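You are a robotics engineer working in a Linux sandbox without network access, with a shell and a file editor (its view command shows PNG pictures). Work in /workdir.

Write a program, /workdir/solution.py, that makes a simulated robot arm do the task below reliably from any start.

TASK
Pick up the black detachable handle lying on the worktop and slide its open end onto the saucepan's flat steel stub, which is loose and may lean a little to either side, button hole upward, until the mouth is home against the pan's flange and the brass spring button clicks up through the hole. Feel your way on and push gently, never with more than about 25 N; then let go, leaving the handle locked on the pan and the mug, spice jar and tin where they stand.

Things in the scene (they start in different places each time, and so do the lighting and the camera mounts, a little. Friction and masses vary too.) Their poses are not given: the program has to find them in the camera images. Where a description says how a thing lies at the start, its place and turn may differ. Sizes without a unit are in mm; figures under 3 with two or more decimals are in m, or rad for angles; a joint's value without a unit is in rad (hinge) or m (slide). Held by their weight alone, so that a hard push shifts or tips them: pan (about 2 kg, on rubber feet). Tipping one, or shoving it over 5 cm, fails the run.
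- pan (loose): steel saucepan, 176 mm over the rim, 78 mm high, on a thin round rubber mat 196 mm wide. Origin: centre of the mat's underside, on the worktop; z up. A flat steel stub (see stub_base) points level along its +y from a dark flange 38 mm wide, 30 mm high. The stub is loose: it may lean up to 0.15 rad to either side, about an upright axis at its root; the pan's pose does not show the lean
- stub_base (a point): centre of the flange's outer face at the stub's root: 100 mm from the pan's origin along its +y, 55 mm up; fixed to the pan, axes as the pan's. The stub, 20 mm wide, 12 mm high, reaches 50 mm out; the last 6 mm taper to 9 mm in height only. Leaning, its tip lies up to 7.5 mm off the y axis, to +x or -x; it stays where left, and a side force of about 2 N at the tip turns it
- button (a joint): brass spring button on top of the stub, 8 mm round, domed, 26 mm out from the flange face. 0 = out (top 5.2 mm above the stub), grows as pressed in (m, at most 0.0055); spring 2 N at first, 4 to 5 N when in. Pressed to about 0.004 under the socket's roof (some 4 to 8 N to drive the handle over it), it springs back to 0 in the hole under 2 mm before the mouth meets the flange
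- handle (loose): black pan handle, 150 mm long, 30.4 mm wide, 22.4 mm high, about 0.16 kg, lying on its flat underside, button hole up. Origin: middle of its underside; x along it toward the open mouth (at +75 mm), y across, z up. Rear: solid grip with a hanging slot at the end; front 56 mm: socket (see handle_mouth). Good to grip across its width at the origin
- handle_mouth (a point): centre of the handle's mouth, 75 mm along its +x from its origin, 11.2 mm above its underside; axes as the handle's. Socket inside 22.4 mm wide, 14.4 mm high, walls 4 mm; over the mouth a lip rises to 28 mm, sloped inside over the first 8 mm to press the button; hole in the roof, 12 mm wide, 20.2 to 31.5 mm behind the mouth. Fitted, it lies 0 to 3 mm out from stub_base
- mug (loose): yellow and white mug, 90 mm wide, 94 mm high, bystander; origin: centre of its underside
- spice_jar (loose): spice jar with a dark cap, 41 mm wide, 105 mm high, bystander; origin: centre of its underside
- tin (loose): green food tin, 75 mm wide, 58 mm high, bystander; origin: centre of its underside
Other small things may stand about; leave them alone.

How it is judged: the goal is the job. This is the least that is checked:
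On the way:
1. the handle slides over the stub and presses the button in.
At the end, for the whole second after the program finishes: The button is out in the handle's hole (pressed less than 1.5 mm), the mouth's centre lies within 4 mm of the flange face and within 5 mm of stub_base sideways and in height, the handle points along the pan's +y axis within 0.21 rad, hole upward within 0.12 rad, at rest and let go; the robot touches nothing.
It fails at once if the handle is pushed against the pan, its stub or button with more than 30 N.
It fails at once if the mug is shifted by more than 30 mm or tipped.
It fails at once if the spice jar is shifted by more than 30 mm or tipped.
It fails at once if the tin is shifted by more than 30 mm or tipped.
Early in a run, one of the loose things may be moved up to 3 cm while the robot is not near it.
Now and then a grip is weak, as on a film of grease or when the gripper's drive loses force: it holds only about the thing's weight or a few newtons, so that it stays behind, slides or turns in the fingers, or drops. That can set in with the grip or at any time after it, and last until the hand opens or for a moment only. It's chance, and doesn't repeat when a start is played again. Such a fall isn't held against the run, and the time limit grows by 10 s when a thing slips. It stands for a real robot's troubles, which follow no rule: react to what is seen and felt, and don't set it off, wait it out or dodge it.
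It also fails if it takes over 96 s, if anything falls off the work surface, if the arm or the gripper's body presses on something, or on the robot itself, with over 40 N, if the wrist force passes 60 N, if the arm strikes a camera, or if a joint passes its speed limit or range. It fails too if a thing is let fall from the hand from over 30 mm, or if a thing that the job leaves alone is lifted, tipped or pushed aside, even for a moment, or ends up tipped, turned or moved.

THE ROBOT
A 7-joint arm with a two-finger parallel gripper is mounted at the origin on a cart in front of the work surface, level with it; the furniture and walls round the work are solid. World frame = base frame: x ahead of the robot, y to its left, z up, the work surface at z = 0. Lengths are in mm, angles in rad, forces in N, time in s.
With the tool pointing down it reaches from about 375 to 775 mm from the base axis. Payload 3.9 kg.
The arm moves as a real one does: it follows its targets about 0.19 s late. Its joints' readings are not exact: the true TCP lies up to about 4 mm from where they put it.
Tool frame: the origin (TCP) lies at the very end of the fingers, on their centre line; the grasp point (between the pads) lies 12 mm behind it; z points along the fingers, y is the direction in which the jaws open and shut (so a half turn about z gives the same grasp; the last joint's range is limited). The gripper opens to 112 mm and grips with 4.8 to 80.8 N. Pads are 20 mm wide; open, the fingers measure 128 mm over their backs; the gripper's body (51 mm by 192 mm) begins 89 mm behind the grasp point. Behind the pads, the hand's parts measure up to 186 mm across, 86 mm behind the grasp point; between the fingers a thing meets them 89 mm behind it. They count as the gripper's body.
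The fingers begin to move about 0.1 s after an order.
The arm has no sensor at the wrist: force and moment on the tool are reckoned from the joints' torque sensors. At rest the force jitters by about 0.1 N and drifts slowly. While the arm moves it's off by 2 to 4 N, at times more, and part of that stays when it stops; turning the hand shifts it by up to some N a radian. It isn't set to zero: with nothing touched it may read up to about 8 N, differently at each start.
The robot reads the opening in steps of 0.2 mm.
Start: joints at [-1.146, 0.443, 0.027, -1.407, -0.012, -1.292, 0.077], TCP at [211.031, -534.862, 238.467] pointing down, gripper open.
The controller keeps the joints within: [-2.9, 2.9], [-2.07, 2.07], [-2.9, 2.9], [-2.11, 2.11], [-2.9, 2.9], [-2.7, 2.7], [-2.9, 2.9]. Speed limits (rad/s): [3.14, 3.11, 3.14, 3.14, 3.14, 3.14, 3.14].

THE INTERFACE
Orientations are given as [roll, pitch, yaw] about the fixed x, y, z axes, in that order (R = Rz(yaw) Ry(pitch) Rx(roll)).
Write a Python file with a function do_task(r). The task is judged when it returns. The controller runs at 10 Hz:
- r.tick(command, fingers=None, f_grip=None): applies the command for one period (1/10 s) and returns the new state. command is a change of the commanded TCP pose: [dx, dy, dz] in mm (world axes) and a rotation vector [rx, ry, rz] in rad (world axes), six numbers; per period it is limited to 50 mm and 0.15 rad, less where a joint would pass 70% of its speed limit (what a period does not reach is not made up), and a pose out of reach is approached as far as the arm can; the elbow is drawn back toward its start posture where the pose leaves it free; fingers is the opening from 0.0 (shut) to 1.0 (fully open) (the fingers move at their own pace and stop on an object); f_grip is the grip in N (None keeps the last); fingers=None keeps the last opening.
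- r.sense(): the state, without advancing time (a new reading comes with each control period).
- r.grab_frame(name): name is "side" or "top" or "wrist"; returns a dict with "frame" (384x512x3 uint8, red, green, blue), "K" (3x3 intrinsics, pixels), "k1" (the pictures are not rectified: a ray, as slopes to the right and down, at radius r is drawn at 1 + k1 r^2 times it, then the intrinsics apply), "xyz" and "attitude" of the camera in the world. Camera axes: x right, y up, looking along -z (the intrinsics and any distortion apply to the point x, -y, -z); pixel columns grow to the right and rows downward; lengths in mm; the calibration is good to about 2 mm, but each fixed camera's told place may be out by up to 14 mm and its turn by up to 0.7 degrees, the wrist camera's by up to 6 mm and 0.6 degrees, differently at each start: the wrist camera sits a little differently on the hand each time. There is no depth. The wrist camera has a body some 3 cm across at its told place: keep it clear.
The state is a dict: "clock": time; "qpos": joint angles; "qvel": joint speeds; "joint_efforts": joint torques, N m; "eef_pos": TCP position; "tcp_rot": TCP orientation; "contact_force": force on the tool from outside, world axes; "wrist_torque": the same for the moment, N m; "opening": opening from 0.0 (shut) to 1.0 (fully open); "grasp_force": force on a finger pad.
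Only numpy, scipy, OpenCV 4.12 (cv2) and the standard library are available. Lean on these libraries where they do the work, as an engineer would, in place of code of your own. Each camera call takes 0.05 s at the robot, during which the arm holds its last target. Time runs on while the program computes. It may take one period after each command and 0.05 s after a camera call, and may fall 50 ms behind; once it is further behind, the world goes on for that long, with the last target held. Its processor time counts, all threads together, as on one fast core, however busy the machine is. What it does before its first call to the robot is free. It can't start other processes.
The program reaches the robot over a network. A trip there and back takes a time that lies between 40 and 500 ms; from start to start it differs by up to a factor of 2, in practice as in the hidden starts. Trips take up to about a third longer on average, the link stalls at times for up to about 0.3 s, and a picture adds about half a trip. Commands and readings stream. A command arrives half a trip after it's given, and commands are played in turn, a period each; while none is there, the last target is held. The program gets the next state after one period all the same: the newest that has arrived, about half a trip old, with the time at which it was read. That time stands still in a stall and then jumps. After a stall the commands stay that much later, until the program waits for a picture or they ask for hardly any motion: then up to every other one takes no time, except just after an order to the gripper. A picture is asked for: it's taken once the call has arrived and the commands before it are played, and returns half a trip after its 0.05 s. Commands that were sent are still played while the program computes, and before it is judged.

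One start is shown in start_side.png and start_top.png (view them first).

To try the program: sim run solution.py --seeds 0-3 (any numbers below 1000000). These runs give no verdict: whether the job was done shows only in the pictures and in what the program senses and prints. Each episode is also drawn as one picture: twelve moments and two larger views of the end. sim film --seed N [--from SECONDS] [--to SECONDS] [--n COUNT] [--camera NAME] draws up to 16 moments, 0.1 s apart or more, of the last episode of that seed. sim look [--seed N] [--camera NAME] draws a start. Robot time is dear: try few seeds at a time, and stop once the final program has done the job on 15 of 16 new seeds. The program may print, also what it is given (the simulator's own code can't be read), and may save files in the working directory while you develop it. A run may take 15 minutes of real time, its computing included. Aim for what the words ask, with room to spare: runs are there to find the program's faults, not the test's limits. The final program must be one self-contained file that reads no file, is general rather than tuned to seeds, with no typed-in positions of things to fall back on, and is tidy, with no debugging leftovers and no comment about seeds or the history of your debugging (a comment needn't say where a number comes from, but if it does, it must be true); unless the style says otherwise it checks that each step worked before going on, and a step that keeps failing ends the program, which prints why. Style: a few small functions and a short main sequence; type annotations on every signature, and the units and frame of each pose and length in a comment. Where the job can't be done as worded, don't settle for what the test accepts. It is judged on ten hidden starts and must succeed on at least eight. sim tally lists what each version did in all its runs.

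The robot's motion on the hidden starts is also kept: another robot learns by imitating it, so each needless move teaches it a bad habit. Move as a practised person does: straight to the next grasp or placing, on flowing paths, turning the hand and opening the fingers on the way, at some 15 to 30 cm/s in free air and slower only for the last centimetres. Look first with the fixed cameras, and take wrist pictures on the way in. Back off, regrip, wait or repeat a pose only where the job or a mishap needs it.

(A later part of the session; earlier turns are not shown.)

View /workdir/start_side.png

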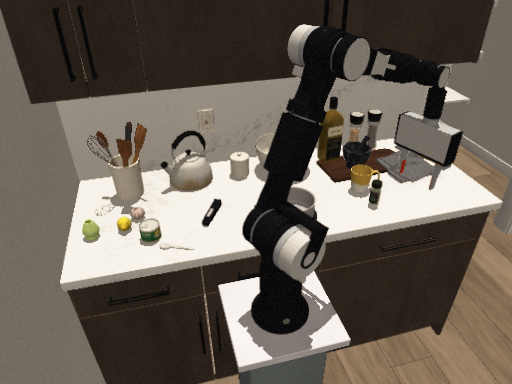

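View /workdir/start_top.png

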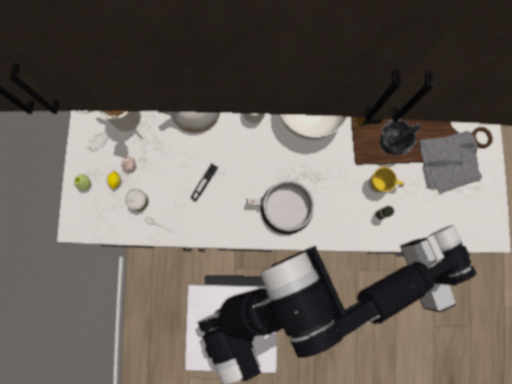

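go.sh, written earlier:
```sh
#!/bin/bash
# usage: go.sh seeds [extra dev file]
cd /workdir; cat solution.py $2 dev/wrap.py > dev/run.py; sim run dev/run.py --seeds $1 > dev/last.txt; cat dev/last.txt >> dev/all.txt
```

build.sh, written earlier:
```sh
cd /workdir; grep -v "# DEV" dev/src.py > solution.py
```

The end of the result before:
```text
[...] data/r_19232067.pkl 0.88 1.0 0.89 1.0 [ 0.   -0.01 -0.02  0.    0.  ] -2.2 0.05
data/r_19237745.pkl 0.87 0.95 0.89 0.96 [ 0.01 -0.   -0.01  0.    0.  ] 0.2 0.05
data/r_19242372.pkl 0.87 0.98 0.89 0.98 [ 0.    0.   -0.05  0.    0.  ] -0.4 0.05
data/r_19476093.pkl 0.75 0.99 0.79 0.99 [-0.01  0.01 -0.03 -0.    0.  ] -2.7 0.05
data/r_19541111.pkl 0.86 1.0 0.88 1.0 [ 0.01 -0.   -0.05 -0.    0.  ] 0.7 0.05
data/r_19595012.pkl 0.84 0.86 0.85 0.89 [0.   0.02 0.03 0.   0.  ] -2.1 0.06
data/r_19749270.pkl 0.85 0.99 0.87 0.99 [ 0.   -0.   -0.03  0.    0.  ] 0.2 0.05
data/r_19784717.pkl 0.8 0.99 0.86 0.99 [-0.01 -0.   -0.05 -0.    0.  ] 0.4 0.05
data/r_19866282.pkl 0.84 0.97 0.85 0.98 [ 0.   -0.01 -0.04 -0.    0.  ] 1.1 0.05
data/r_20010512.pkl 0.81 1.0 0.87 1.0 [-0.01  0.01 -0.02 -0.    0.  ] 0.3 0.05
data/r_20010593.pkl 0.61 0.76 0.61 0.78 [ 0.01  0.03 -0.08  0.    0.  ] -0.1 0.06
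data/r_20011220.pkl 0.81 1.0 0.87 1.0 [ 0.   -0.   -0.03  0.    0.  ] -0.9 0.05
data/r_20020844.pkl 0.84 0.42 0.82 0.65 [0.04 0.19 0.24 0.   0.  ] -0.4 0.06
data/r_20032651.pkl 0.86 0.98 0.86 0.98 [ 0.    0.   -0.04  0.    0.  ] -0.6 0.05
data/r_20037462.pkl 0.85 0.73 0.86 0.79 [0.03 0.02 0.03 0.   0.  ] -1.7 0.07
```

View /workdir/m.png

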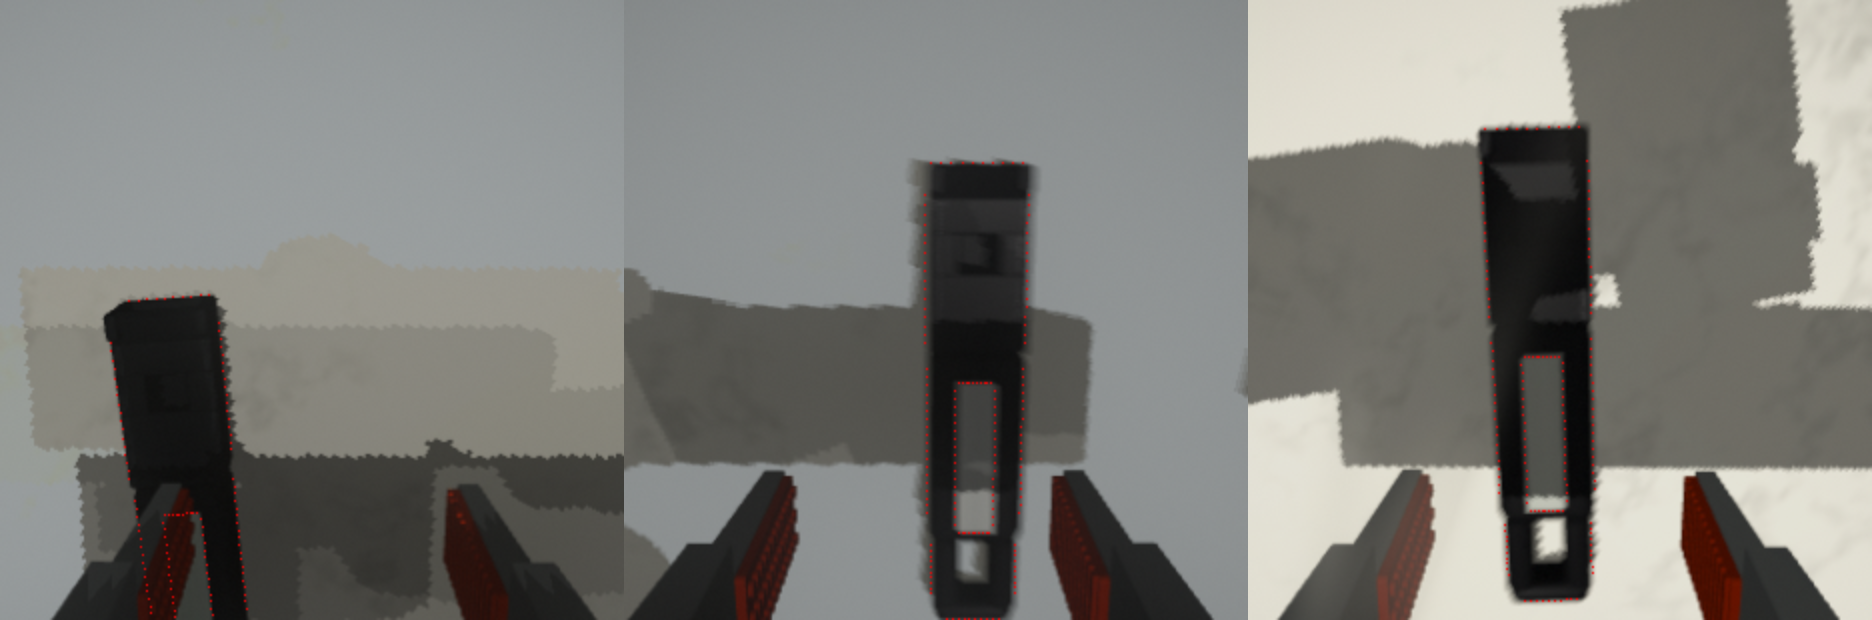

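```bash
cd /workdir; python3 - <<'E'
s=open('dev/src.py').read()
def rep(a,b):
    global s
    assert s.count(a)==1,(s.count(a),a)
    s=s.replace(a,b)
rep("112.0, 62.0, 48.0","112.0, 76.0, 48.0")
rep("        handle = find_handle(arm.look(), guess)","        arm.hold(1)  # the arm lags its targets, and a turning hand blurs the picture\n        handle = find_handle(arm.look(), guess)")
rep("        stub = find_stub(arm.look()","        arm.hold(1)\n        stub = find_stub(arm.look()")
rep("if share > 0.45 and inlay_seen > 0.5 and","if score > 0.4 and share > 0.35 and inlay_seen > 0.5 and")
rep("    return pose * [1, 1, 0, 1, 0] if score > 0.4 and share > 0.35 and inlay_seen > 0.5 and abs(pose[2]) < 12 else None","    lying = score > 0.4 and share > 0.35 and inlay_seen > 0.5 and abs(pose[2]) < 12\n    return pose * [1, 1, 0, 1, 0] if lying else None")
rep("    pose, score = search_outline(pic, LYING_HANDLE, np.r_[near[:2], 0.0], (160, 160), 3.0, np.radians(np.arange(0, 360, 7.5)))","    yaws = np.radians(np.arange(0, 360, 7.5))\n    pose, score = search_outline(pic, LYING_HANDLE, np.r_[near[:2], 0.0], (160, 160), 3.0, yaws)")
rep("    return handle, survey_stub(arm, button, bearing(button - pan[:3]), passing_yaw, 0.0, OPEN_WIDE)\n",
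"""    stub = survey_stub(arm, button, bearing(button - pan[:3]), passing_yaw, 0.0, OPEN_WIDE)
    handle[:2] += (stub.root - ROOT_OUT * heading(stub.axis) - pan[:3])[:2]  # the top camera's error, seen at the pan
    return handle, stub
""")
rep('"""Pass over the roughly known button (world) with the hand at `yaw`, `aside` mm to its left, and measure the stub."""','"""Measure the stub from over its roughly known button (world), the hand at `yaw` and `aside` mm to the left."""')
rep('"""After a slip, get the handle out of the hand; returns a guess of its pose (world) and whether it was laid down."""','"""Free the hand after a slip; returns a guess of the handle\'s pose (world) and whether it was laid down."""')
open('dev/src.py','w').write(s)
E
sh dev/build.sh; awk 'length>120{print FILENAME":"FNR": "length}' solution.py; grep -n "print\|DEV" solution.py; wc -l solution.py; sim run solution.py --seeds 100-107
```

```text
529:        print("The grip is weak: taking a new one.")
582:        print("The pan is not where it was: looking again.")
651:        print("The mouth met the stub's tip: backing off to look.")
723:        print("The handle is not home yet: taking a new grip.")
798:            print(f"Taking the handle again: {slip}.")
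810:        print("The handle is locked on the pan.")
812:        print(f"Stopped: {failure}.")
812 solution.py
seed 100: ran (20.1 s, 0.24 s of it while the program computed)
  peaks (forces smoothed over 0.04 s; joint_speed as a share of its limit): {'wrist_N': 8.68, 'joint_speed': 0.35}
  printed:
    The handle is locked on the pan.
seed 101: ran (21.24 s, 0.29 s of it while the program computed)
  peaks (forces smoothed over 0.04 s; joint_speed as a share of its limit): {'wrist_N': 9.86, 'joint_speed': 0.33}
  printed:
    The handle is locked on the pan.
seed 102: ran (21.96 s, 0.27 s of it while the program computed)
  peaks (forces smoothed over 0.04 s; joint_speed as a share of its limit): {'wrist_N': 8.08, 'joint_speed': 0.36}
  printed:
    The handle is locked on the pan.
seed 103: ran (28.85 s, 0.28 s of it while the program computed)
  peaks (forces smoothed over 0.04 s; joint_speed as a share of its limit): {'wrist_N': 10.71, 'joint_speed': 0.33}
  printed:
    The mouth met the stub's tip: backing off to look.
    The mouth met the stub's tip: backing off to look.
    The handle is locked on the pan.
seed 104: ran (20.37 s, 0.17 s of it while the program computed)
  peaks (forces smoothed over 0.04 s; joint_speed as a share of its limit): {'wrist_N': 8.57, 'joint_speed': 0.22}
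  printed:
    The pan is not where it was: looking again.
    The handle is locked on the pan.
seed 105: ran (20.29 s, 0.35 s of it while the program computed)
  peaks (forces smoothed over 0.04 s; joint_speed as a share of its limit): {'wrist_N': 9.04, 'joint_speed': 0.27}
  printed:
    The handle is locked on the pan.
seed 106: ran (20.87 s, 0.12 s of it while the program computed)
  peaks (forces smoothed over 0.04 s; joint_speed as a share of its limit): {'wrist_N': 7.16, 'joint_speed': 0.27}
  printed:
    The pan is not where it was: looking again.
    The handle is locked on the pan.
seed 107: ran (22.25 s, 0.07 s of it while the program computed)
  peaks (forces smoothed over 0.04 s; joint_speed as a share of its limit): {'wrist_N': 9.18, 'joint_speed': 0.35}
  printed:
    The handle is locked on the pan.
seed 100 drawn, picture: /workdir/pics/film_35_100.png
seed 101 drawn, picture: /workdir/pics/film_35_101.png
seed 102 drawn, picture: /workdir/pics/film_35_102.png
seed 103 drawn, picture: /workdir/pics/film_35_103.png
seed 104 drawn, picture: /workdir/pics/film_35_104.png
seed 105 drawn, picture: /workdir/pics/film_35_105.png
seed 106 drawn, picture: /workdir/pics/film_35_106.png
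seed 107 drawn, picture: /workdir/pics/film_35_107.png
8 run
```

```bash
cd /workdir; cat > dev/ends.py <<'E'
import sys,cv2,numpy as np
ims=[cv2.imread(f) for f in sys.argv[1:]]
t=[np.hstack([i[675:1125,170:430],i[675:1125,600:1200][110:310,60:560].repeat(1,0) if 0 else cv2.resize(i[785:985,640:1160],(260,100)).repeat(1,0).reshape(100,260,3) [:0].reshape(450,0,3)]) for i in ims] if 0 else [np.vstack([i[675:1025,50:550],i[795:975,650:1150]]) for i in ims]
while len(t)%4: t.append(t[0]*0)
cv2.imwrite('m2.png',np.vstack([np.hstack(t[i:i+4]) for i in range(0,len(t),4)]))
E
python3 dev/ends.py pics/film_35_10*.png; dev/go.sh 103; python3 dev/sum.py; awk '/ line /{print} / push /{if(n++<24)print}' dev/last.txt
```

View /workdir/m2.png

```text
seed 103: ran (21.38 s, 0.22 s of it while the program computed)
  peaks (forces smoothed over 0.04 s; joint_speed as a share of its limit): {'wrist_N': 8.28, 'joint_speed': 0.33}
      mount [1.99  1.949 0.94 ] 342 [2843, 3019]
      top [463.5   140.      0.      2.618   0.   ] 0.71 [ 431.5 -248.     0.     0.     0. ] 0.73
      button [ 409.276 -151.232   61.   ] 0.95 1.0
      stub [ 416.2   -176.293   55.   ] 1.84 1.732 1.0 100.7
      handle [468.774 115.512   0.078   2.641   0.   ] 0.82 1.0 1.0
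      held [-3.318 -0.055 -6.208 -0.005  0.017] 1.0 [71.866 -0.405  3.682]
      resid [-0.601 -0.609  0.404 -0.    -0.002]
      held [-3.339 -0.13  -6.396 -0.004  0.015] 1.0 [71.818 -0.411  3.695]
      button [ 426.137 -125.708   61.   ] 1.08 1.0
      sight [16.896 25.533  0.   ] 0.001372660024479222
       LINE ticks 1
       PUSH t=13.1-18.1 gap 53.6->-5.1 entry side/rise -1.67 -1.33 Fmin [-2.9 -4.6 -2.9] Fmax [1.3 0.  1.8] trim [-0.1 -0.5]
      onstub [422.823 -77.268  43.673  -1.412   0.001] 0.98 [-0.82   1.505 -0.2  ]
      button [ 429.447 -125.922   61.   ] 1.2 0.42
      locked [ 0.072 -1.171  6.175]
      onstub [422.712 -77.891  41.506  -1.41   -0.047] 0.98 [-0.801  1.423  1.211]
      button [ 429.376 -125.433   61.   ] 1.23 0.53
      locked [-0.143 -1.038  6.022]
    The handle is locked on the pan.
    saved /workdir/data/r_20229754.pkl
1 run
       line 13.07 [-0.231 -1.244] [ 0.  -0.5]
       push 13.07 54.0 [53.635  0.231  1.244] [0. 0. 0.] [ 0.  -0.5]
       push 13.14 52.5 [53.66   0.178  0.751] [-0.119 -0.439  0.277] [ 0.  -0.5]
       push 13.24 51.0 [53.768  0.149  0.254] [-0.088 -0.062 -0.232] [ 0.  -0.5]
       push 13.34 49.8 [53.721  0.158 -0.11 ] [-0.378 -0.22   0.208] [ 0.  -0.5]
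       push 13.45 49.7 [53.006 -0.105 -0.509] [-0.083 -1.007  0.716] [ 0.  -0.5]
       push 13.56 49.0 [51.904 -0.6   -0.933] [ 0.183 -0.662  1.322] [ 0.  -0.5]
       push 13.64 47.9 [50.723 -1.191 -1.08 ] [ 0.498 -0.856  0.673] [ 0.  -0.5]
       push 13.76 46.7 [49.894 -1.668 -1.335] [ 0.117 -0.78   0.982] [ 0.  -0.5]
       push 13.86 45.9 [49.554 -1.998 -1.719] [-0.861 -0.718  1.248] [ 0.  -0.5]
       push 13.96 45.6 [48.893 -2.491 -2.084] [-2.112 -0.687  0.589] [ 0.  -0.5]
       push 14.06 44.9 [47.691 -2.529 -2.133] [-2.211 -1.417  0.132] [ 0.  -0.5]
       push 14.15 43.7 [46.443 -2.238 -2.057] [-2.193 -2.338 -0.476] [ 0.  -0.5]
       push 14.25 42.4 [46.063 -1.758 -1.712] [-2.86  -2.922 -1.003] [ 0.  -0.5]
       push 14.32 42.1 [44.575 -0.729 -1.045] [-0.539 -1.76   0.424] [ 0.  -0.5]
       push 14.46 40.6 [42.517  0.158 -0.253] [-0.513 -2.031  0.532] [ 0.  -0.5]
       push 14.56 39.1 [41.831  0.153 -0.257] [ 0.406 -1.48   0.768] [ 0.  -0.5]
       push 14.66 37.6 [41.157  0.168 -0.206] [ 0.437 -1.258  0.811] [ 0.  -0.5]
       push 14.76 36.1 [40.1    0.232 -0.101] [-0.016 -1.455  0.245] [ 0.  -0.5]
       push 14.84 34.6 [38.973  0.245  0.003] [ 0.308 -1.143  0.097] [ 0.  -0.5]
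       push 14.96 33.1 [37.171  0.358  0.182] [ 0.804 -1.222 -0.068] [ 0.  -0.5]
       push 15.06 31.6 [35.529  0.591  0.359] [ 1.067 -1.484 -0.259] [ 0.  -0.5]
       push 15.15 30.1 [34.012  0.644  0.513] [ 0.851 -2.015  0.006] [ 0.  -0.5]
       push 15.26 28.6 [32.699  0.375  0.542] [ 0.367 -2.493 -0.589] [ 0.  -0.5]
       push 15.36 27.1 [31.463  0.175  0.534] [ 0.214 -2.687 -1.12 ] [ 0.  -0.5]
```

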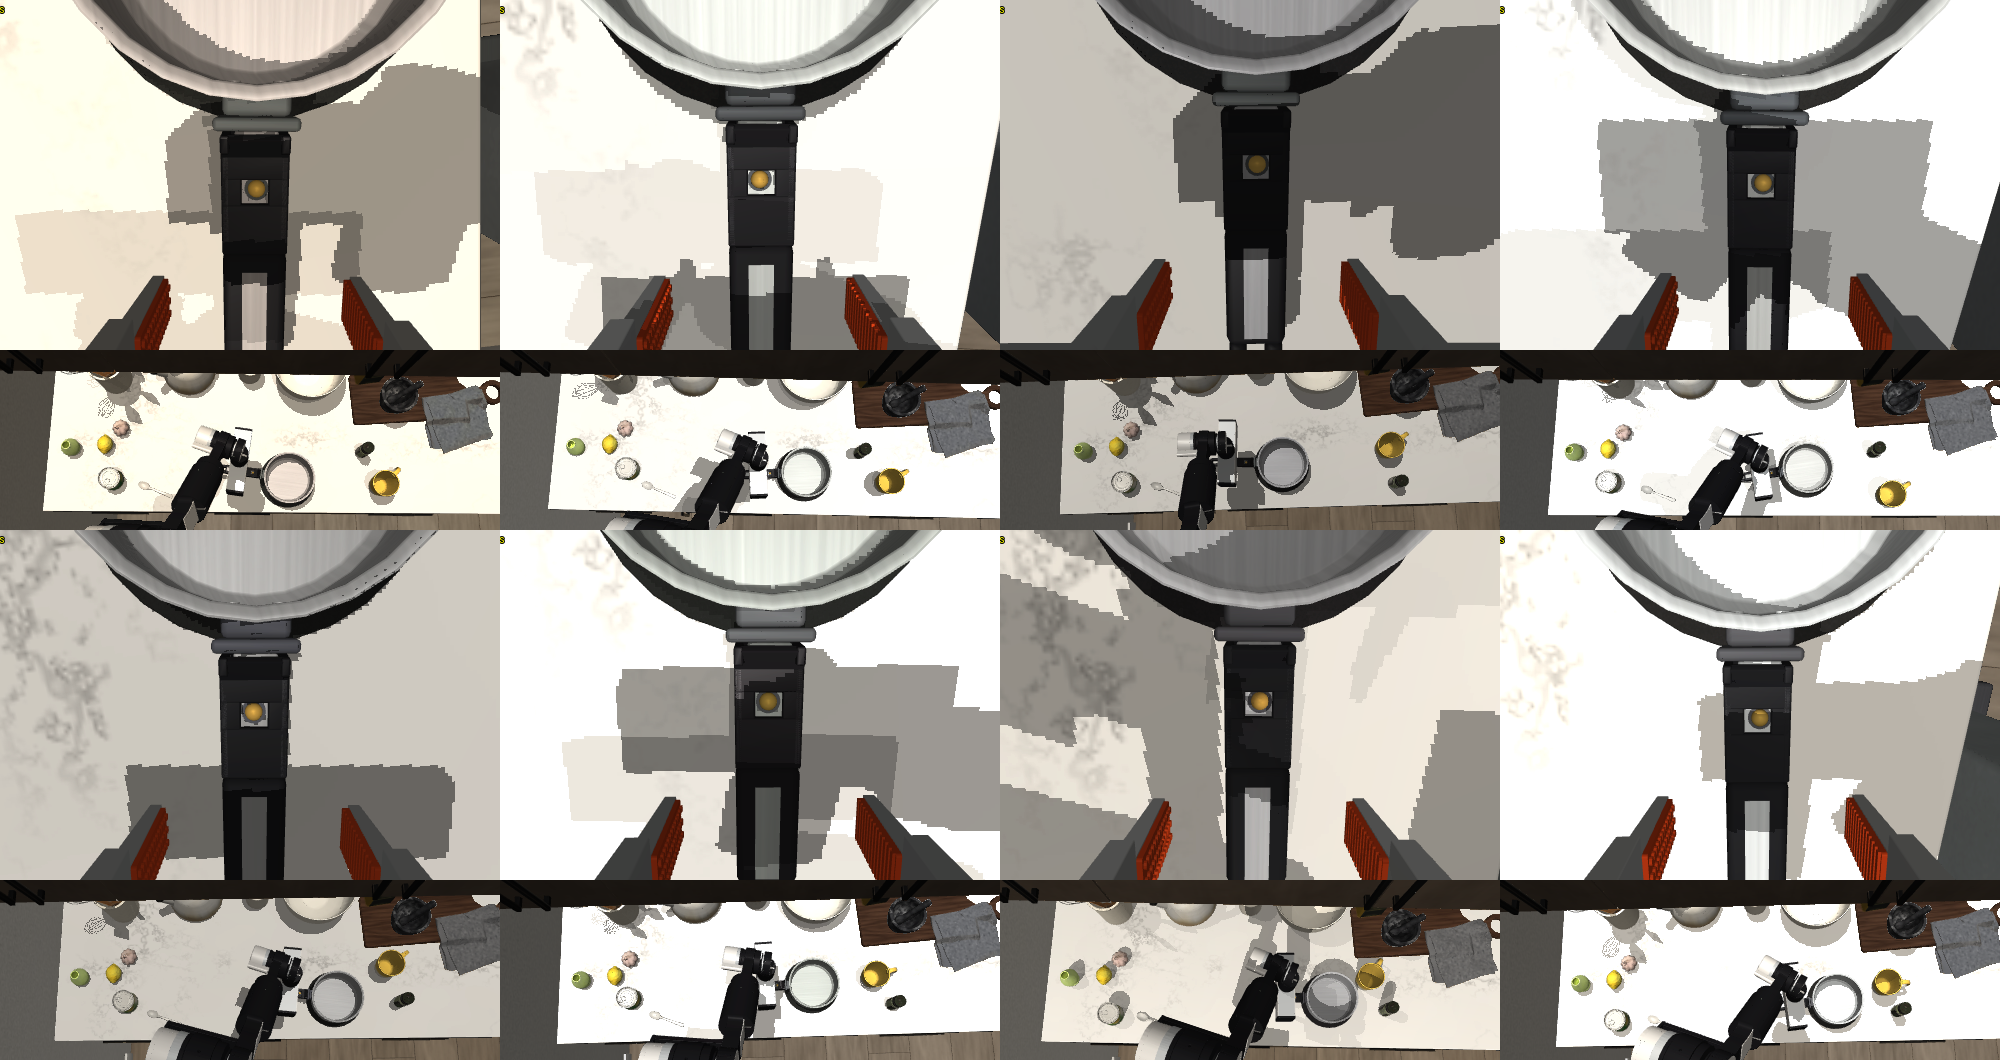

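```bash
cd /workdir && cat dev/src.py
```

```bash
cd /workdir && cat dev/desc.py; cat dev/go.sh; cat dev/sum.py; sim tally
```

```text
"""Pick up the detachable handle and slide it onto the saucepan's stub until the button locks.

Units: mm, rad, N, s. Everything is in the world frame unless a comment names another.
A pose is [x, y, z, yaw, pitch], turned by Rz(yaw) Ry(pitch).
The hand frame has its origin at the TCP, x toward the wrist camera's side and z up the fingers.
The handle frame has its origin in the middle of the underside, x toward the mouth and z up.
"""
from __future__ import annotations

from contextlib import suppress
from typing import Any, Callable, NamedTuple

import cv2
import numpy as np
from scipy import fft
from scipy.ndimage import gaussian_filter1d, map_coordinates
from scipy.optimize import least_squares
from scipy.spatial.transform import Rotation

Array = np.ndarray
Picture = dict[str, Any]
Leg = tuple[Array, float]  # a hand pose (world) and the speed (mm/s) at which to go there

# The pan (mm). Heights are above the worktop.
MAT_RADIUS = 98.0
ROOT_OUT = 100.0  # from the pan's centre to the stub's root
STUB_LENGTH, STUB_TAPER, STUB_Z, STUB_TOP = 50.0, 6.0, 55.0, 61.0
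BUTTON_OUT, BUTTON_Z = 26.0, 63.0  # from the root; height of the visible dome
COLLAR_RADIUS = 5.25  # the dark ring round the button
MAX_LEAN = 0.15  # rad
# An edge is (x0, y0, x1, y1, top z, bottom z), with its brighter side on the right as seen from above.
# The sides of the stub's dark tapered tip: from the collar's centre, x along the stub.
TIP_EDGES = [(19, -10, 23, -10, -0.8, -11), (23, 10, 19, 10, -0.8, -11)]

# The handle (mm, handle frame).
MOUTH = np.array([75.0, 0.0, 11.2])
SOCKET_PLAY = 2.4  # socket height less stub height
SOCKET_EDGES = [(22, -15.2, 66, -15.2, 22.4, 0), (66, 15.2, 22, 15.2, 22.4, 0)]
MOUTH_EDGES = [(75, -13, 75, 13, 28, 0)]
LIP_EDGES = [(75, -9, 75, -4, 28, 28), (75, 4, 75, 9, 28, 28)]  # seen against the stub
HOLE_EDGES = [(54, -6, 44.5, -6, 22.4, 22.4), (44.5, 6, 54, 6, 22.4, 22.4), (43.5, -5, 43.5, 5, 22.4, 22.4)]
INLAY_EDGES = [(7, -6.15, -38, -6.15, 22.6, 22.6), (-38, 6.15, 7, 6.15, 22.6, 22.6),
               (9.3, 5, 9.3, -5, 22.6, 22.6), (-41.1, -5, -41.1, 5, 22.6, 22.6)]
REAR_EDGES = [(-36, -15.2, 13, -15.2, 18, 4), (13, 15.2, -36, 15.2, 18, 4),
              (-66, -14, -48, -14, 17, 4), (-48, 14, -66, 14, 17, 4), (-76, 9, -76, -9, 17, 4)]

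# The robot (mm).
REACH = (360.0, 775.0)  # from the base axis
LOW_Z, HIGH_X_LIMIT = 80.0, 500.0  # the wrist clears the wall cupboards with the TCP below this z or behind this x
PAD_TIP = np.array([0.5, 59.3, 10.0])  # hand frame: where the end of the open left pad appears on the plane z = 10
GRASP = np.array([2.0, 0.0, 6.0, 0.0, 0.0])  # pose of the hand in the handle frame
FULL_OPENING, OPEN_WIDE, OPEN_NARROW, EMPTY = 112.0, 76.0, 48.0, 20.0  # between the pads
SURVEY_Z, HOVER_Z, LIFT_Z = 190.0, 72.0, 76.0  # TCP heights
LOOK_RISE = 27.0  # the handle passes this far above its fitted height while the stub is checked
LOOK_GAP, ENTRY_GAP = 52.0, 54.0  # from the flange to the mouth, before the stub enters
ENTRY_DIP = 0.7  # the mouth passes the tip a little low, where its sloped lip guides it
DRIFT_UP = 0.5  # the arm settles about this far above the height commanded

PERIOD = 0.1  # s
FAST, SLOW, CREEP = 280.0, 110.0, 15.0  # mm/s
TURN_RATE = 1.4  # rad/s
GRIP, SOFT_GRIP = 50.0, 8.0  # N
BUMP_FORCE, JAM_FORCE = 7.0, 16.0  # N: the push stops at these, at the stub's tip and anywhere
HOME_FORCE = 5.0  # N: rise over the sliding force that marks the flange
TRIES = 5


class Failure(Exception):
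    """The job cannot go on."""


class Slip(Exception):
    """The handle has moved in the fingers or left them, and must be picked up afresh."""


class Outline(NamedTuple):
    points: Array  # mm, in the thing's own frame
    normals: Array  # unit vectors toward the brighter side
    walls: Array  # mm: height of the wall below each point


class Stub(NamedTuple):
    root: Array  # mm, world: centre of the flange's face
    yaw: float  # rad, world: the way the leaning stub points
    axis: float  # rad, world: the way the flange faces

    @property
    def button(self) -> Array:
        """The point (mm, world) on the stub's axis under the button."""
        return self.root + BUTTON_OUT * heading(self.yaw)


# ---------------------------------------------------------------- geometry

def heading(yaw: float) -> Array:
    """The level unit vector at a yaw (rad)."""
    return np.array([np.cos(yaw), np.sin(yaw), 0.0])


def bearing(vector: Array) -> float:
    """The yaw (rad) of a vector."""
    return float(np.arctan2(vector[1], vector[0]))


def nearest_angle(angle: float, reference: float) -> float:
    """The same angle (rad), within half a turn of the reference."""
    return reference + (angle - reference + np.pi) % (2 * np.pi) - np.pi


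def turn(pose: Array) -> Rotation:
    """A pose's orientation in its parent frame."""
    return Rotation.from_euler("ZY", pose[3:5])


def place(pose: Array, points: Array) -> Array:
    """Points (mm) given in the pose's own frame, expressed in its parent frame."""
    return pose[:3] + turn(pose).apply(points)


def compose(pose: Array, inner: Array) -> Array:
    """A pose given in the frame of `pose`, expressed in its parent frame (for small inner turns)."""
    return np.r_[place(pose, inner[:3]), pose[3:] + inner[3:]]


def hand_for(handle: Array, held: Array) -> Array:
    """The hand pose (world) that brings the handle, held at `held` (hand frame), to `handle` (world)."""
    hand = np.r_[0.0, 0.0, 0.0, handle[3:] - held[3:]]
    hand[:3] = handle[:3] - place(hand, held[:3])
    return hand


def on_line(stub: Stub, gap: float, yaw: float, side: float = 0.0, rise: float = 0.0) -> Array:
    """The level handle's pose (world) with its mouth `gap` mm out from the root along `yaw`.

    `side` (to the left, looking at the pan) and `rise` are offsets in mm from that line.
    """
    origin = stub.root + (gap + MOUTH[0]) * heading(yaw) + side * heading(yaw - np.pi / 2)
    return np.r_[origin[:2], STUB_Z - MOUTH[2] + rise, nearest_angle(yaw + np.pi, bearing(origin)), 0.0]


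def mouth_offset(handle: Array, stub: Stub, yaw: float) -> Array:
    """The [gap, side, rise] (mm) of a handle's mouth, as in on_line."""
    out = place(handle, MOUTH) - stub.root
    return np.array([out @ heading(yaw), out @ heading(yaw - np.pi / 2), out[2]])


def straight_outline(edges: list[tuple[float, ...]]) -> Outline:
    """Points along edges (mm, in the thing's own frame)."""
    points, normals, walls = [], [], []
    for x0, y0, x1, y1, top, bottom in edges:
        length = np.hypot(x1 - x0, y1 - y0)
        count = max(10, int(length / 2.5))
        points += list(np.linspace([x0, y0, top], [x1, y1, top], count))
        normals += [np.array([y1 - y0, x0 - x1, 0]) / length] * count
        walls += [top - bottom] * count
    return Outline(np.array(points), np.array(normals), np.array(walls))


def round_outline(radius: float, angles: Array) -> Outline:
    """Points at `angles` (rad) on the edge of a dark disc (radius in mm) round the origin."""
    normals = np.array([heading(angle) for angle in angles])
    return Outline(radius * normals, normals, np.zeros(len(angles)))


LYING_HANDLE = straight_outline(SOCKET_EDGES + MOUTH_EDGES + INLAY_EDGES + REAR_EDGES)
HELD_HANDLE = straight_outline(SOCKET_EDGES + MOUTH_EDGES + INLAY_EDGES)
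FITTED_HANDLE = straight_outline(SOCKET_EDGES + LIP_EDGES + HOLE_EDGES + INLAY_EDGES)
INLAY = straight_outline(INLAY_EDGES)
TIP = straight_outline(TIP_EDGES)
MAT = round_outline(MAT_RADIUS, np.radians(np.arange(0, 360, 2)))
COLLAR = round_outline(COLLAR_RADIUS, np.radians(np.arange(0, 360, 10)))


# ---------------------------------------------------------------- pictures

def project(pic: Picture, points: Array) -> Array:
    """Pixels [column, row] of points (mm) given in the same frame as the picture's camera pose."""
    cam = (points - pic["xyz"]) @ Rotation.from_euler("xyz", pic["attitude"]).as_matrix()
    slope = cam[..., :2] * [1, -1] / -cam[..., 2:]
    slope = slope * (1 + pic["k1"] * np.minimum((slope ** 2).sum(-1, keepdims=True), 1.0))
    return slope * np.diag(pic["K"])[:2] + pic["K"][:2, 2]


def in_view(pic: Picture, pixels: Array) -> Array:
    """Which pixels [column, row] lie well inside the picture."""
    return ((pixels > 2) & (pixels < np.array(pic["frame"].shape[1::-1]) - 3)).all(-1)


def colours_at(pic: Picture, points: Array) -> Array:
    """RGB values seen at a two-dimensional array of points (mm)."""
    pixels = project(pic, points).astype(np.float32)
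    return cv2.remap(pic["frame"].astype(np.float32), pixels, None, cv2.INTER_LINEAR, borderMode=cv2.BORDER_REPLICATE)


def plan_view(pic: Picture, centre: Array, half: tuple[float, float], step: float) -> tuple[Array, Array]:
    """The picture redrawn on the level plane through `centre`, and each pixel's point (all mm)."""
    xs, ys = (np.arange(-h, h + step / 2, step) for h in half)
    grid = centre + np.dstack([*np.meshgrid(xs, ys), np.zeros((len(ys), len(xs)))])
    return colours_at(pic, grid), grid


def ring(step: float, inner: float, outer: float) -> Array:
    """Mask of a ring (radii in mm) for a plan view of `step` mm a pixel."""
    size = int(outer / step)
    radius = np.hypot(*np.mgrid[-size:size + 1, -size:size + 1]) * step
    return ((radius >= inner) & (radius <= outer)).astype(np.uint8)


def in_reach(points: Array) -> Array:
    """Which points (mm, world) the hand can reach."""
    return np.abs(np.hypot(points[..., 0], points[..., 1]) - np.mean(REACH)) < np.ptp(REACH) / 2


def search_outline(pic: Picture, outline: Outline, centre: Array, half: tuple[float, float], step: float,
                   yaws: Array, allowed: Callable[[Array], Array] = in_reach) -> tuple[Array, float]:
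    """The level pose within `half` mm of `centre` at which an outline matches best, and its score (0..1).

    Poses and points are in the frame of the picture's camera pose; `allowed` tells where the origin may lie.
    """
    view, grid = plan_view(pic, centre + [0, 0, outline.points[:, 2].mean()], half, step)
    shade = np.log(cv2.GaussianBlur(view.mean(2), (0, 0), 0.7) + 8)
    slope = (cv2.Sobel(shade, -1, 1, 0) + 1j * cv2.Sobel(shade, -1, 0, 1)) / 8 * in_view(pic, project(pic, grid))
    shape = [fft.next_fast_len(n + int(np.abs(outline.points).max() / step) + 2) for n in shade.shape]
    spectrum = fft.fft2((slope / (np.abs(slope) + 0.06)).astype(np.complex64), shape)
    mask = allowed(grid)
    best, pose = -1.0, np.zeros(5)
    for yaw in yaws:
        spots, facing = ((v[:, 0] + 1j * v[:, 1]) * np.exp(1j * yaw) for v in outline[:2])
        kernel = np.zeros(shape, np.complex64)
        np.add.at(kernel, tuple(np.round([spots.imag / step, spots.real / step]).astype(int)), facing / len(spots))
        score = fft.ifft2(spectrum * fft.fft2(kernel).conj()).real[:grid.shape[0], :grid.shape[1]] * mask
        _, peak, _, (col, row) = cv2.minMaxLoc(score)
        if peak > best:
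            best, pose = peak, np.r_[grid[row, col, :2], centre[2], yaw, 0.0]
    return pose, best


def silhouette(pic: Picture, outline: Outline, pose: Array) -> Outline:
    """The outline as the camera sees it: where a wall faces the camera, the edge lies at the wall's foot."""
    eye = turn(pose).inv().apply(pic["xyz"] - pose[:3])
    facing = ((eye - outline.points) * outline.normals).sum(1) > 0
    return outline._replace(points=outline.points - np.outer(facing * outline.walls, [0, 0, 1]))


def find_edges(pic: Picture, outline: Outline, pose: Array, reach: float) -> tuple[Array, Array, Array]:
    """Seek each outline point's edge within `reach` pixels: its pixel, its direction across, whether it was seen."""
    pixels = project(pic, place(pose, outline.points))
    across = project(pic, place(pose, outline.points + outline.normals)) - pixels
    across /= np.linalg.norm(across, axis=1, keepdims=True)
    offsets = np.arange(-reach, reach + 0.05, 0.1)
    probes = pixels[:, None] + offsets[:, None] * across[:, None]
    grey = pic["frame"].sum(2, dtype=np.float32) / 3
    profile = map_coordinates(grey, [probes[..., 1], probes[..., 0]], order=1, mode="nearest")
    rise = gaussian_filter1d(profile, 5.0, axis=1, order=1, mode="nearest") / 0.1
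    # Relative contrast tells the thing's edge from a shadow's; the plain slope then places it.
    contrast = rise / (gaussian_filter1d(profile, 5.0, axis=1, mode="nearest") + 12)
    nearby = np.abs(offsets - offsets[contrast.argmax(1), None]) < 0.9
    seen = (contrast.max(1) > 0.06) & in_view(pic, pixels)
    return pixels + offsets[(rise * nearby).argmax(1), None] * across, across, seen


def fit_outline(pic: Picture, outline: Outline, guess: Array, spread: list[float],
                reaches: tuple[float, ...]) -> tuple[Array, float]:
    """Refine a pose whose parts are known to about `spread`; also give the share of the outline in view that fits."""
    def misfit(change: Array) -> Array:
        pixels = project(pic, place(guess + change * spread, visible.points))
        return np.r_[((pixels - found) * across).sum(1)[seen], 0.3 * change]

    best = np.zeros(5)
    for reach in reaches:
        visible = silhouette(pic, outline, guess + best * spread)
        found, across, seen = find_edges(pic, visible, guess + best * spread, reach)
        best = least_squares(misfit, best, loss="soft_l1", f_scale=reach / 10, max_nfev=12).x
    expected = max((seen | in_view(pic, found)).sum(), len(found) / 2)
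    return guess + best * spread, float((np.abs(misfit(best)[:-5]) < 0.9).sum() / expected)


def glimpse_button(top: Picture, pan: Array, handle: Array) -> Array:
    """The brass dot (world) on its circle round the pan; in doubt the side toward the handle wins."""
    view, grid = plan_view(top, np.r_[pan[:2], BUTTON_Z], (160, 160), 2.0)
    brass = cv2.GaussianBlur(np.log((view[..., 0] + 10) / (view[..., 2] + 10)), (0, 0), 1.5)
    out = (grid - pan[:3])[..., :2] / (ROOT_OUT + BUTTON_OUT)
    score = brass - cv2.dilate(brass, ring(2.0, 12.0, 14.0)) + 0.03 * out @ heading(bearing(handle - pan))[:2]
    return grid.reshape(-1, 3)[np.where(np.abs(np.linalg.norm(out, axis=2) - 1) < 0.1, score, -1).argmax()]


def find_button(pic: Picture, near: Array, half: float) -> Array | None:
    """The centre of the button's collar (world), sought within `half` mm of `near` in a wrist picture."""
    step = 0.75
    view, grid = plan_view(pic, np.r_[near[:2], BUTTON_Z], (half, half), step)
    brass = np.log((view[..., 0] + 6) / (view[..., 2] + 6)) * in_view(pic, project(pic, grid))
    brass = cv2.GaussianBlur(brass, (0, 0), 1.0)
    shade = np.log(view.mean(2) + 6)
    dome, collar, steel = (m / m.sum() for m in (ring(step, 0, 3.8), ring(step, 4.2, 5.2), ring(step, 5.6, 7.0)))
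    colour = cv2.filter2D(brass, -1, dome) - cv2.dilate(brass, ring(step, 6.5, 7.5))
    dark = np.minimum(cv2.filter2D(shade, -1, dome), cv2.filter2D(shade, -1, steel)) - cv2.filter2D(shade, -1, collar)
    _, score, _, (col, row) = cv2.minMaxLoc(colour + dark)
< truncated lines 298-532 >
...nt('  resid', arm.pose - arm.target)  # DEV
            arm.resync()
            depth = turn(arm.pose).inv().apply(place(handle, seen[:3] * [-1, 0, 0]) - arm.pose[:3])[2]
            return np.r_[seen[:2], depth, seen[3], handle[4] - arm.pose[4]], seen
        print("The grip is weak: taking a new one.")
        arm.hold(3, OPEN_NARROW)
    raise Failure("the gripper does not grip firmly")


def pick(arm: Arm, guess: Array) -> tuple[Array, Array]:
    """Grip the handle that lies near `guess` (world); returns what close_on does."""
    handle = locate_handle(arm, guess)
    grasp = compose(handle, GRASP)
    near = np.linalg.norm((grasp - arm.target)[:2]) < 55 and abs(grasp[3] - arm.target[3]) < 0.4
    arm.glide(*route(arm.target, raised(grasp, 48.0 if near else HOVER_Z)), (raised(grasp, GRASP[2] + 7), SLOW),
              (grasp, SLOW / 3), opening=OPEN_NARROW)
    return close_on(arm, handle)


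def lift_off(arm: Arm, held: Array, stub: Stub) -> list[Leg]:
    """The legs that raise the handle from the worktop, first drawing it out if it lies under the stub."""
    spine = place(compose(arm.target, held), np.linspace(-MOUTH, MOUTH, 16)) - stub.root
    under = spine[np.abs(spine @ heading(stub.yaw + np.pi / 2)) < 40] @ heading(stub.yaw)
    overlap = STUB_LENGTH + 15 - under.min(initial=np.inf)
    clear = arm.target + np.r_[max(overlap, 0.0) * heading(stub.yaw), 0, 0]
    draw_out = [(raised(clear, GRASP[2] + 8), SLOW)] if overlap > 0 else []
    return [*draw_out, (raised(clear, LIFT_Z - 10), FAST), (raised(clear, LIFT_Z), SLOW)]


def check_hold(arm: Arm, pic: Picture, seen: Array) -> None:
    """Raise Slip unless the handle is firmly held where the camera saw it (hand frame) after gripping."""
    now = measure_hold(arm, pic, seen, (3.0, 2.0))
    if now is None or np.linalg.norm(place(now, MOUTH) - place(seen, MOUTH)) > 2 or abs(now[4] - seen[4]) > 0.04:
        raise Slip("the handle has moved in the fingers")
    if not arm.firm:
        raise Slip("the grip has gone weak")


def sight_stub(pic: Picture, stub: Stub) -> Stub | None:
    """The stub, placed anew by its button and tip in a close wrist picture; None if they are not seen."""
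    button = find_button(pic, stub.button, 40.0)
    return None if button is None else stub_at(button, stub_direction(pic, button, stub.yaw, 0.2), stub.axis)


def carry(arm: Arm, held: Array, seen: Array, stub: Stub) -> Stub:
    """Bring the mouth just above and before the stub's tip, check the hold, and measure the stub from there."""
    for attempt in range(3):
        goal = hand_for(on_line(stub, LOOK_GAP, stub.yaw, rise=LOOK_RISE), held)
        legs = route(arm.target, goal) if attempt else [*lift_off(arm, held, stub), (goal, FAST)]
        arm.glide(*legs, carrying=True)
        arm.hold(2)
        pic = arm.look()
        check_hold(arm, pic, seen)
        sighted = sight_stub(pic, stub)
        if sighted: print('  sight', sighted.root - stub.root, sighted.yaw - stub.yaw)  # DEV
        # A pan that has only shifted keeps its axis; one that may have turned too must be measured again.
        if sighted and (np.linalg.norm(sighted.button - stub.button) < 8 or abs(sighted.yaw - stub.yaw) < 0.03):
            return sighted
        print("The pan is not where it was: looking again.")
        stub = survey_stub(arm, (sighted or stub).button, stub.axis, arm.target[3], 75.0, None)
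    raise Failure("the stub is not where the pictures put it")


def swing(stub: Stub, gap: float) -> float:
    """The yaw (world) of the line to follow at `gap` mm: the stub's at first, the flange's at the end."""
    return float(np.interp(gap, [8.0, 38.0], [stub.axis, stub.yaw]))


def line_up(arm: Arm, held: Array, stub: Stub, aim: Array) -> Array:
    """Settle the mouth before the stub's tip at `aim` [side, rise] (mm); returns the offsets that command it there."""
    def pose(above: float) -> Array:  # hand pose (world), `above` mm over the height for entering
        return hand_for(on_line(stub, ENTRY_GAP, stub.yaw, trim[0], trim[1] - ENTRY_DIP + above), held)

    trim = aim - [0.0, DRIFT_UP]
    height = (arm.target - pose(0.0))[2]
    if height > 6:  # clear the tip first; a descent that tails off does not leave the joints hunting
        arm.glide((pose(height - 2), 60.0), (pose(5.0), 85.0), (pose(1.8), 11.0), (pose(0.5), 7.0), carrying=True)
    else:
        arm.glide((pose(0.5), CREEP), carrying=True)
        arm.hold(4)
    for _ in range(25):
        error = aim - mouth_offset(compose(arm.pose, held), stub, stub.yaw)[1:]
        print('   line', round(arm.state['clock'], 2), error, trim)  # DEV
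        if (np.abs(error) < [0.45, 1.5]).all():
            break
        trim += np.clip(0.1 * error, -0.1, 0.1)
        arm.step(pose(0.5))
    return trim


def push(arm: Arm, held: Array, stub: Stub, trim: Array, rest: Array) -> tuple[float, bool]:
    """Feed the handle along the stub until it is resisted; returns the gap (mm) reached and whether it felt home.

    The command never leads the reading by more than a few mm, which bounds the force however late the
    readings are. `trim` is [side, rise] in mm and `rest` the force read (N, world) with nothing touched.
    """
    def command(gap: float) -> None:  # one period toward a gap in mm
        rise = trim[1] + np.interp(gap, [36.0, 44.0, ENTRY_GAP], [0.0, -ENTRY_DIP, 0.5 - ENTRY_DIP])
        arm.step(hand_for(on_line(stub, gap, swing(stub, gap), trim[0], rise), held))

    gap = mouth_offset(compose(arm.target, held), stub, stub.yaw)[0]
    sliding = np.inf
    for _ in range(200):
        if arm.empty:
            raise Slip("the handle left the fingers")
        reached = mouth_offset(compose(arm.pose, held), stub, swing(stub, gap))[0]
        force = turn(arm.target).inv().apply(arm.state["contact_force"] - rest)  # N, hand frame
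        print('   push', round(arm.state['clock'], 2), round(gap, 1), mouth_offset(compose(arm.pose, held), stub, swing(stub, reached)), force, trim)  # DEV
        sliding = min(sliding, -force[0]) if reached < 5 else np.inf
        at_tip = reached > STUB_LENGTH - 4
        home = reached < 1 and -force[0] > sliding + HOME_FORCE
        if home or reached < -4 or -force[0] > (BUMP_FORCE if at_tip else JAM_FORCE):
            break
        if np.linalg.norm(force[1:]) < 10:
            lead = 4.0 if at_tip else np.interp(reached, [1.0, 6.0], [3.5, 6.0])
            gap = min(gap, max(gap - CREEP * PERIOD, reached - lead))
        trim = trim + np.clip(0.03 * (force[1:] - np.clip(force[1:], -4, 4)), -0.2, 0.2)
        command(gap)
    command(reached)
    return reached, home


def enter(arm: Arm, held: Array, seen: Array, stub: Stub) -> tuple[Stub, bool]:
    """Get the mouth over the stub's tip and push on; returns the stub and whether the handle felt home."""
    for aim in ([0.0, 0.0], [0.0, -1.5], [1.2, 0.0], [-1.2, 0.0]):
        trim = line_up(arm, held, stub, np.array(aim))
        reached, home = push(arm, held, stub, trim, arm.state["contact_force"])
        if reached < STUB_LENGTH - 4:
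            return stub, home
        print("The mouth met the stub's tip: backing off to look.")
        arm.glide((hand_for(on_line(stub, ENTRY_GAP, stub.yaw, *trim), held), 2 * CREEP), carrying=True)
        pic = arm.look()
        check_hold(arm, pic, seen)
        stub = sight_stub(pic, stub) or stub
    raise Failure("the mouth does not go over the stub's tip")


def sagged(handle: Array, stub: Stub) -> Array:
    """The pose (world) of a handle left on the stub, its mouth staying over the same spot.

    It sags through the socket's play, about the middle of the length that is on the stub.
    """
    gap = np.clip(mouth_offset(handle, stub, handle[3] + np.pi)[0], 0.0, 36.0)
    engaged = STUB_LENGTH - STUB_TAPER - gap
    pose = np.r_[0.0, 0.0, 0.0, handle[3], -SOCKET_PLAY / engaged]
    pose[:2] = (place(handle, MOUTH) - place(pose, MOUTH))[:2]
    pose[2] = STUB_Z - place(pose, MOUTH - [engaged / 2, 0, 0])[2]
    return pose


def handle_on_stub(pic: Picture, stub: Stub) -> Array | None:
    """The handle's pose (world) if a wrist picture shows its mouth well over the stub, held level or sagging."""
    level = [on_line(stub, gap, stub.axis) for gap in np.arange(-6.0, 39.0, 1.5)]
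    poses = level + [sagged(pose, stub) for pose in level]
    swings = Rotation.from_euler("z", np.linspace(-0.18, 0.18, 19))
    probes = FITTED_HANDLE.points[::2] + np.multiply.outer([-1.9, -0.8, 0.8, 1.9], FITTED_HANDLE.normals[::2])
    spokes = np.concatenate([place(pose, probes.reshape(-1, 3)) for pose in poses]) - stub.root
    shade = np.log(colours_at(pic, stub.root + spokes @ swings.inv().as_matrix()).mean(2) + 8)
    shade = shade.reshape(len(swings), len(poses), 4, -1)
    score = np.tanh((shade[:, :, [3, 2]] - shade[:, :, [0, 1]]) / 0.5).sum((2, 3))
    best_swing, best_pose = np.unravel_index(score.argmax(), score.shape)
    start, spin = poses[best_pose], swings[best_swing]
    start = np.r_[stub.root + spin.apply(start[:3] - stub.root), start[3] + spin.as_rotvec()[2], start[4]]
    pose, share = fit_outline(pic, FITTED_HANDLE, start, [3, 3, 1, 0.05, 0.02], (5.0, 3.0, 2.0))
    gap, side, rise = mouth_offset(pose, stub, pose[3] + np.pi)
    print('  onstub', pose, round(share, 2), np.array([gap, side, rise]))  # DEV
    return pose if share > 0.5 and gap < STUB_LENGTH - 12 and abs(side) < 5 and abs(rise) < 8 else None


def locked(pic: Picture, handle: Array, play: float) -> bool:
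    """Whether the button shows in the hole of the handle (world pose), within `play` mm of where it is at home."""
    home = place(handle, MOUTH - [BUTTON_OUT, 0, 0])
    button = find_button(pic, home, 10.0)
    if button is not None: print('  locked', turn(handle).inv().apply(button - home))  # DEV
    return button is not None and bool((np.abs(turn(handle).inv().apply(button - home)[:2]) < [play, 2.2]).all())


def regrip_and_push(arm: Arm, stub: Stub) -> bool:
    """Let the handle rest on the stub, grip it anew, level it and push on; returns whether it felt home."""
    arm.hold(5, OPEN_NARROW)
    handle = handle_on_stub(arm.look(), stub)
    if handle is None:
        raise Slip("the handle came off the stub")
    handle = sagged(handle, stub)
    gap = mouth_offset(handle, stub, handle[3] + np.pi)[0]
    arm.glide((compose(handle, GRASP), SLOW / 2))
    arm.hold(2)
    rest = arm.state["contact_force"]
    held, _ = close_on(arm, handle)
    trim = np.array([0.0, (arm.target - arm.pose)[2]])
    arm.glide((hand_for(on_line(stub, gap, swing(stub, gap), *trim), held), CREEP), carrying=True)
    return push(arm, held, stub, trim, rest)[1]


def see_home(arm: Arm, stub: Stub, felt_home: bool) -> None:
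    """Check that the button shows in the handle's hole; while it does not, grip anew and push again."""
    for _ in range(TRIES - 1):
        pic = arm.look()
        handle = handle_on_stub(pic, stub)
        if handle is None and not felt_home:
            raise Slip("the handle is not on the stub")
        if handle is None or locked(pic, handle, 1.3):
            break
        print("The handle is not home yet: taking a new grip.")
        felt_home = regrip_and_push(arm, stub)


def lay_down(arm: Arm, stub: Stub) -> None:
    """Draw the held handle back from the stub and lay it on the worktop."""
    room = (arm.target[:3] - stub.root) @ heading(stub.yaw) - MOUTH[0] - STUB_LENGTH
    clear = arm.target + np.r_[max(0.0, 35 - room) * heading(stub.yaw), 0, 0]
    # Stop above a lying handle's height: had it dropped, the shut fingers would come down on it.
    arm.glide((clear, SLOW / 2), (raised(clear, 33.0), SLOW), carrying=True)
    arm.hold(4)
    if not arm.empty:
        arm.glide((raised(clear, 17.0), SLOW), carrying=True)
        arm.hold(2)
        arm.hold(1, grip=SOFT_GRIP)
        arm.glide((raised(clear, GRASP[2] + 1), SLOW / 2), carrying=True)
        arm.hold(1)


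def recover(arm: Arm, stub: Stub) -> tuple[Array, bool]:
    """Free the hand after a slip; returns a guess of the handle's pose (world) and whether it was laid down."""
    laid_down = False
    if EMPTY < arm.opening < OPEN_NARROW - 5 and arm.target[2] > GRASP[2] + 5:
        with suppress(Slip):
            lay_down(arm, stub)
            laid_down = not arm.empty
    guess = arm.pose
    if arm.target[2] < HOVER_Z - 10:
        arm.hold(3, OPEN_WIDE)
    return guess, laid_down


def left_on_stub(arm: Arm, stub: Stub) -> bool:
    """Look, with the hand open above the stub, whether the handle has stayed on it."""
    arm.glide((raised(arm.target, HOVER_Z), FAST), (raised(on_line(stub, 25.0, stub.axis), HOVER_Z), FAST),
              opening=OPEN_WIDE)
    return handle_on_stub(arm.look(), stub) is not None


def let_go(arm: Arm, stub: Stub) -> None:
    """Open the fingers, rise clear, and check that the handle stays locked."""
    arm.hold(2, OPEN_WIDE)
    arm.glide((raised(arm.target, LOW_Z), SLOW))
    pic = arm.look()
    handle = handle_on_stub(pic, stub)
    if handle is None or not locked(pic, handle, 3.0):
        raise Failure("after letting go, the button is not seen in the handle's hole")


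def look_around(arm: Arm, top: Picture) -> tuple[Array, Stub]:
    """The handle's rough pose (world) from the top picture, and the stub as measured on the way to the handle."""
    handle, pan = survey_scene(top)
    button = glimpse_button(top, pan, handle)
    there, onward = (np.linalg.norm((button - end[:3])[:2]) for end in (arm.target, handle))
    passing_yaw = np.interp(there, [0, there + onward], [arm.target[3], handle[3]])
    stub = survey_stub(arm, button, bearing(button - pan[:3]), passing_yaw, 0.0, OPEN_WIDE)
    handle[:2] += (stub.root - ROOT_OUT * heading(stub.axis) - pan[:3])[:2]  # the top camera's error, seen at the pan
    return handle, stub


def attach_handle(arm: Arm, handle: Array, stub: Stub) -> None:
    """Pick up the handle near its guessed pose (world), slide it home and let go, starting over after a slip."""
    on_stub = False
    for _ in range(TRIES):
        try:
            if on_stub:
                felt_home = regrip_and_push(arm, stub)
            else:
                held, seen = pick(arm, handle)
                stub = carry(arm, held, seen, stub)
                on_stub = True
                stub, felt_home = enter(arm, held, seen, stub)
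            see_home(arm, stub, felt_home)
            return let_go(arm, stub)
        except Slip as slip:
            print(f"Taking the handle again: {slip}.")
            handle, laid_down = recover(arm, stub)
            on_stub = on_stub and not laid_down and left_on_stub(arm, stub)
    raise Failure("the handle keeps slipping")


def do_task(r: Any) -> None:
    try:
        top = r.grab_frame("top")
        arm = Arm(r)
        handle, stub = look_around(arm, top)
        attach_handle(arm, handle, stub)
        print("The handle is locked on the pan.")
    except Failure as failure:
        print(f"Stopped: {failure}.")
```

```text


def do_task(r):
    arm=Arm(r)
    arm.glide((np.array([450,-150,200,-1.5,0]),FAST),(np.array([450,100,78,-1.2,0]),FAST))
    for k,(x,prof) in enumerate([(x,p) for x in (450,540) for p in ('A',.25,.4,'L')]):
        arm.glide((np.array([x-15,130,76,-1.1,0]),FAST))
        arm.glide((np.array([x,60,77,-1.57,0]),FAST)); arm.hold(2); arm.look()
        g=np.array([x+2,62,49,-1.57,0]); z0=arm.target.copy(); out=[]
        if prof=='A':
            arm.glide((g,77)); n=4; seq=[]
        elif prof=='L':
            arm.glide((g+[0,0,6,0,0],77),(g+[0,0,2.5,0,0],12),(g+[0,0,1,0,0],4))
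        else:
            t=np.arange(1,int(prof*30)+3)*.1; a=t/(prof*.6)
            for f in (1+a)*np.exp(-a): arm.step(g+(z0-g)*f)
        rem=arm.target[2]-g[2]
        for i in range(16):
            rem*=.8
            arm.step(g+[0,-max(0,i-1)*.9,rem,0,0]); out.append(arm.pose-g)
        out=np.array(out); print(x,prof,'x',out[:,0].round(1),'\n        z',out[:,2].round(1))
#!/bin/bash
# usage: go.sh seeds [extra dev file]
cd /workdir; cat dev/src.py $2 dev/wrap.py > dev/run.py; sim run dev/run.py --seeds $1 > dev/last.txt; cat dev/last.txt >> dev/all.txt
import re,sys,numpy as np
buf=[]
def flush():
    global buf
    if buf:
        a=np.array(buf); ent=a[np.argmin(abs(a[:,2]-50))]
        print(f'       PUSH t={a[0,0]:.1f}-{a[-1,0]:.1f} gap {a[0,2]:.1f}->{a[-1,2]:.1f} entry side/rise {ent[3]:.2f} {ent[4]:.2f} Fmin {a[:,5:8].min(0).round(1)} Fmax {a[:,5:8].max(0).round(1)} trim {a[-1,8:].round(1)}')
    buf=[]
nl=0
for l in open('dev/last.txt'):
    if l.strip().startswith('push'): buf.append([float(x) for x in re.findall(r'-?\d+\.?\d*(?:e-?\d+)?',l)]); 
    elif l.strip().startswith('line'): nl+=1; flush()
    else:
        if nl: print('       LINE ticks',nl); nl=0
        flush()
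        if 'printed' not in l and 'drawn' not in l: print(l.rstrip())
versions 1-4: 6 runs
version 5, dev/run.py: 4 runs, on seeds 1,4-6; peak wrist force 21 N, highest fall 1 mm, largest shift of a thing to be left alone 0 mm
version 6, dev/run.py: 4 runs, on seeds 4-5,7-8; peak wrist force 9 N, highest fall 0 mm, largest shift of a thing to be left alone 0 mm
version 7, dev/run.py: 1 runs, on seeds 7; peak wrist force 1 N, highest fall 0 mm, largest shift of a thing to be left alone 0 mm
version 8, dev/run.py: 1 runs, on seeds 9; peak wrist force 16 N, highest fall 41 mm, largest shift of a thing to be left alone 0 mm
version 9, dev/run.py: 1 runs, on seeds 10; peak wrist force 12 N, highest fall 20 mm, largest shift of a thing to be left alone 0 mm
version 10, dev/run.py: 1 runs, on seeds 11; peak wrist force 22 N, highest fall 0 mm, largest shift of a thing to be left alone 0 mm
version 11, dev/run.py: 1 runs, on seeds 12; peak wrist force 9 N, highest fall 4 mm, largest shift of a thing to be left alone 0 mm
version 12, dev/run.py: 1 runs, on seeds 13; peak wrist force 11 N, highest fall 51 mm, largest shift of a thing to be left alone 0 mm
version 13, dev/run.py: 1 runs, on seeds 14; peak wrist force 13 N, highest fall 6 mm, largest shift of a thing to be left alone 0 mm
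version 14, dev/run.py: 6 runs, on seeds 15-20; peak wrist force 10 N, highest fall 1 mm, largest shift of a thing to be left alone 0 mm
version 15, solution.py as it stands: 8 runs, on seeds 100-107; peak wrist force 11 N, highest fall 1 mm, largest shift of a thing to be left alone 0 mm
version 16, dev/run.py: 1 runs, on seeds 103; peak wrist force 8 N, highest fall 0 mm, largest shift of a thing to be left alone 0 mm
```

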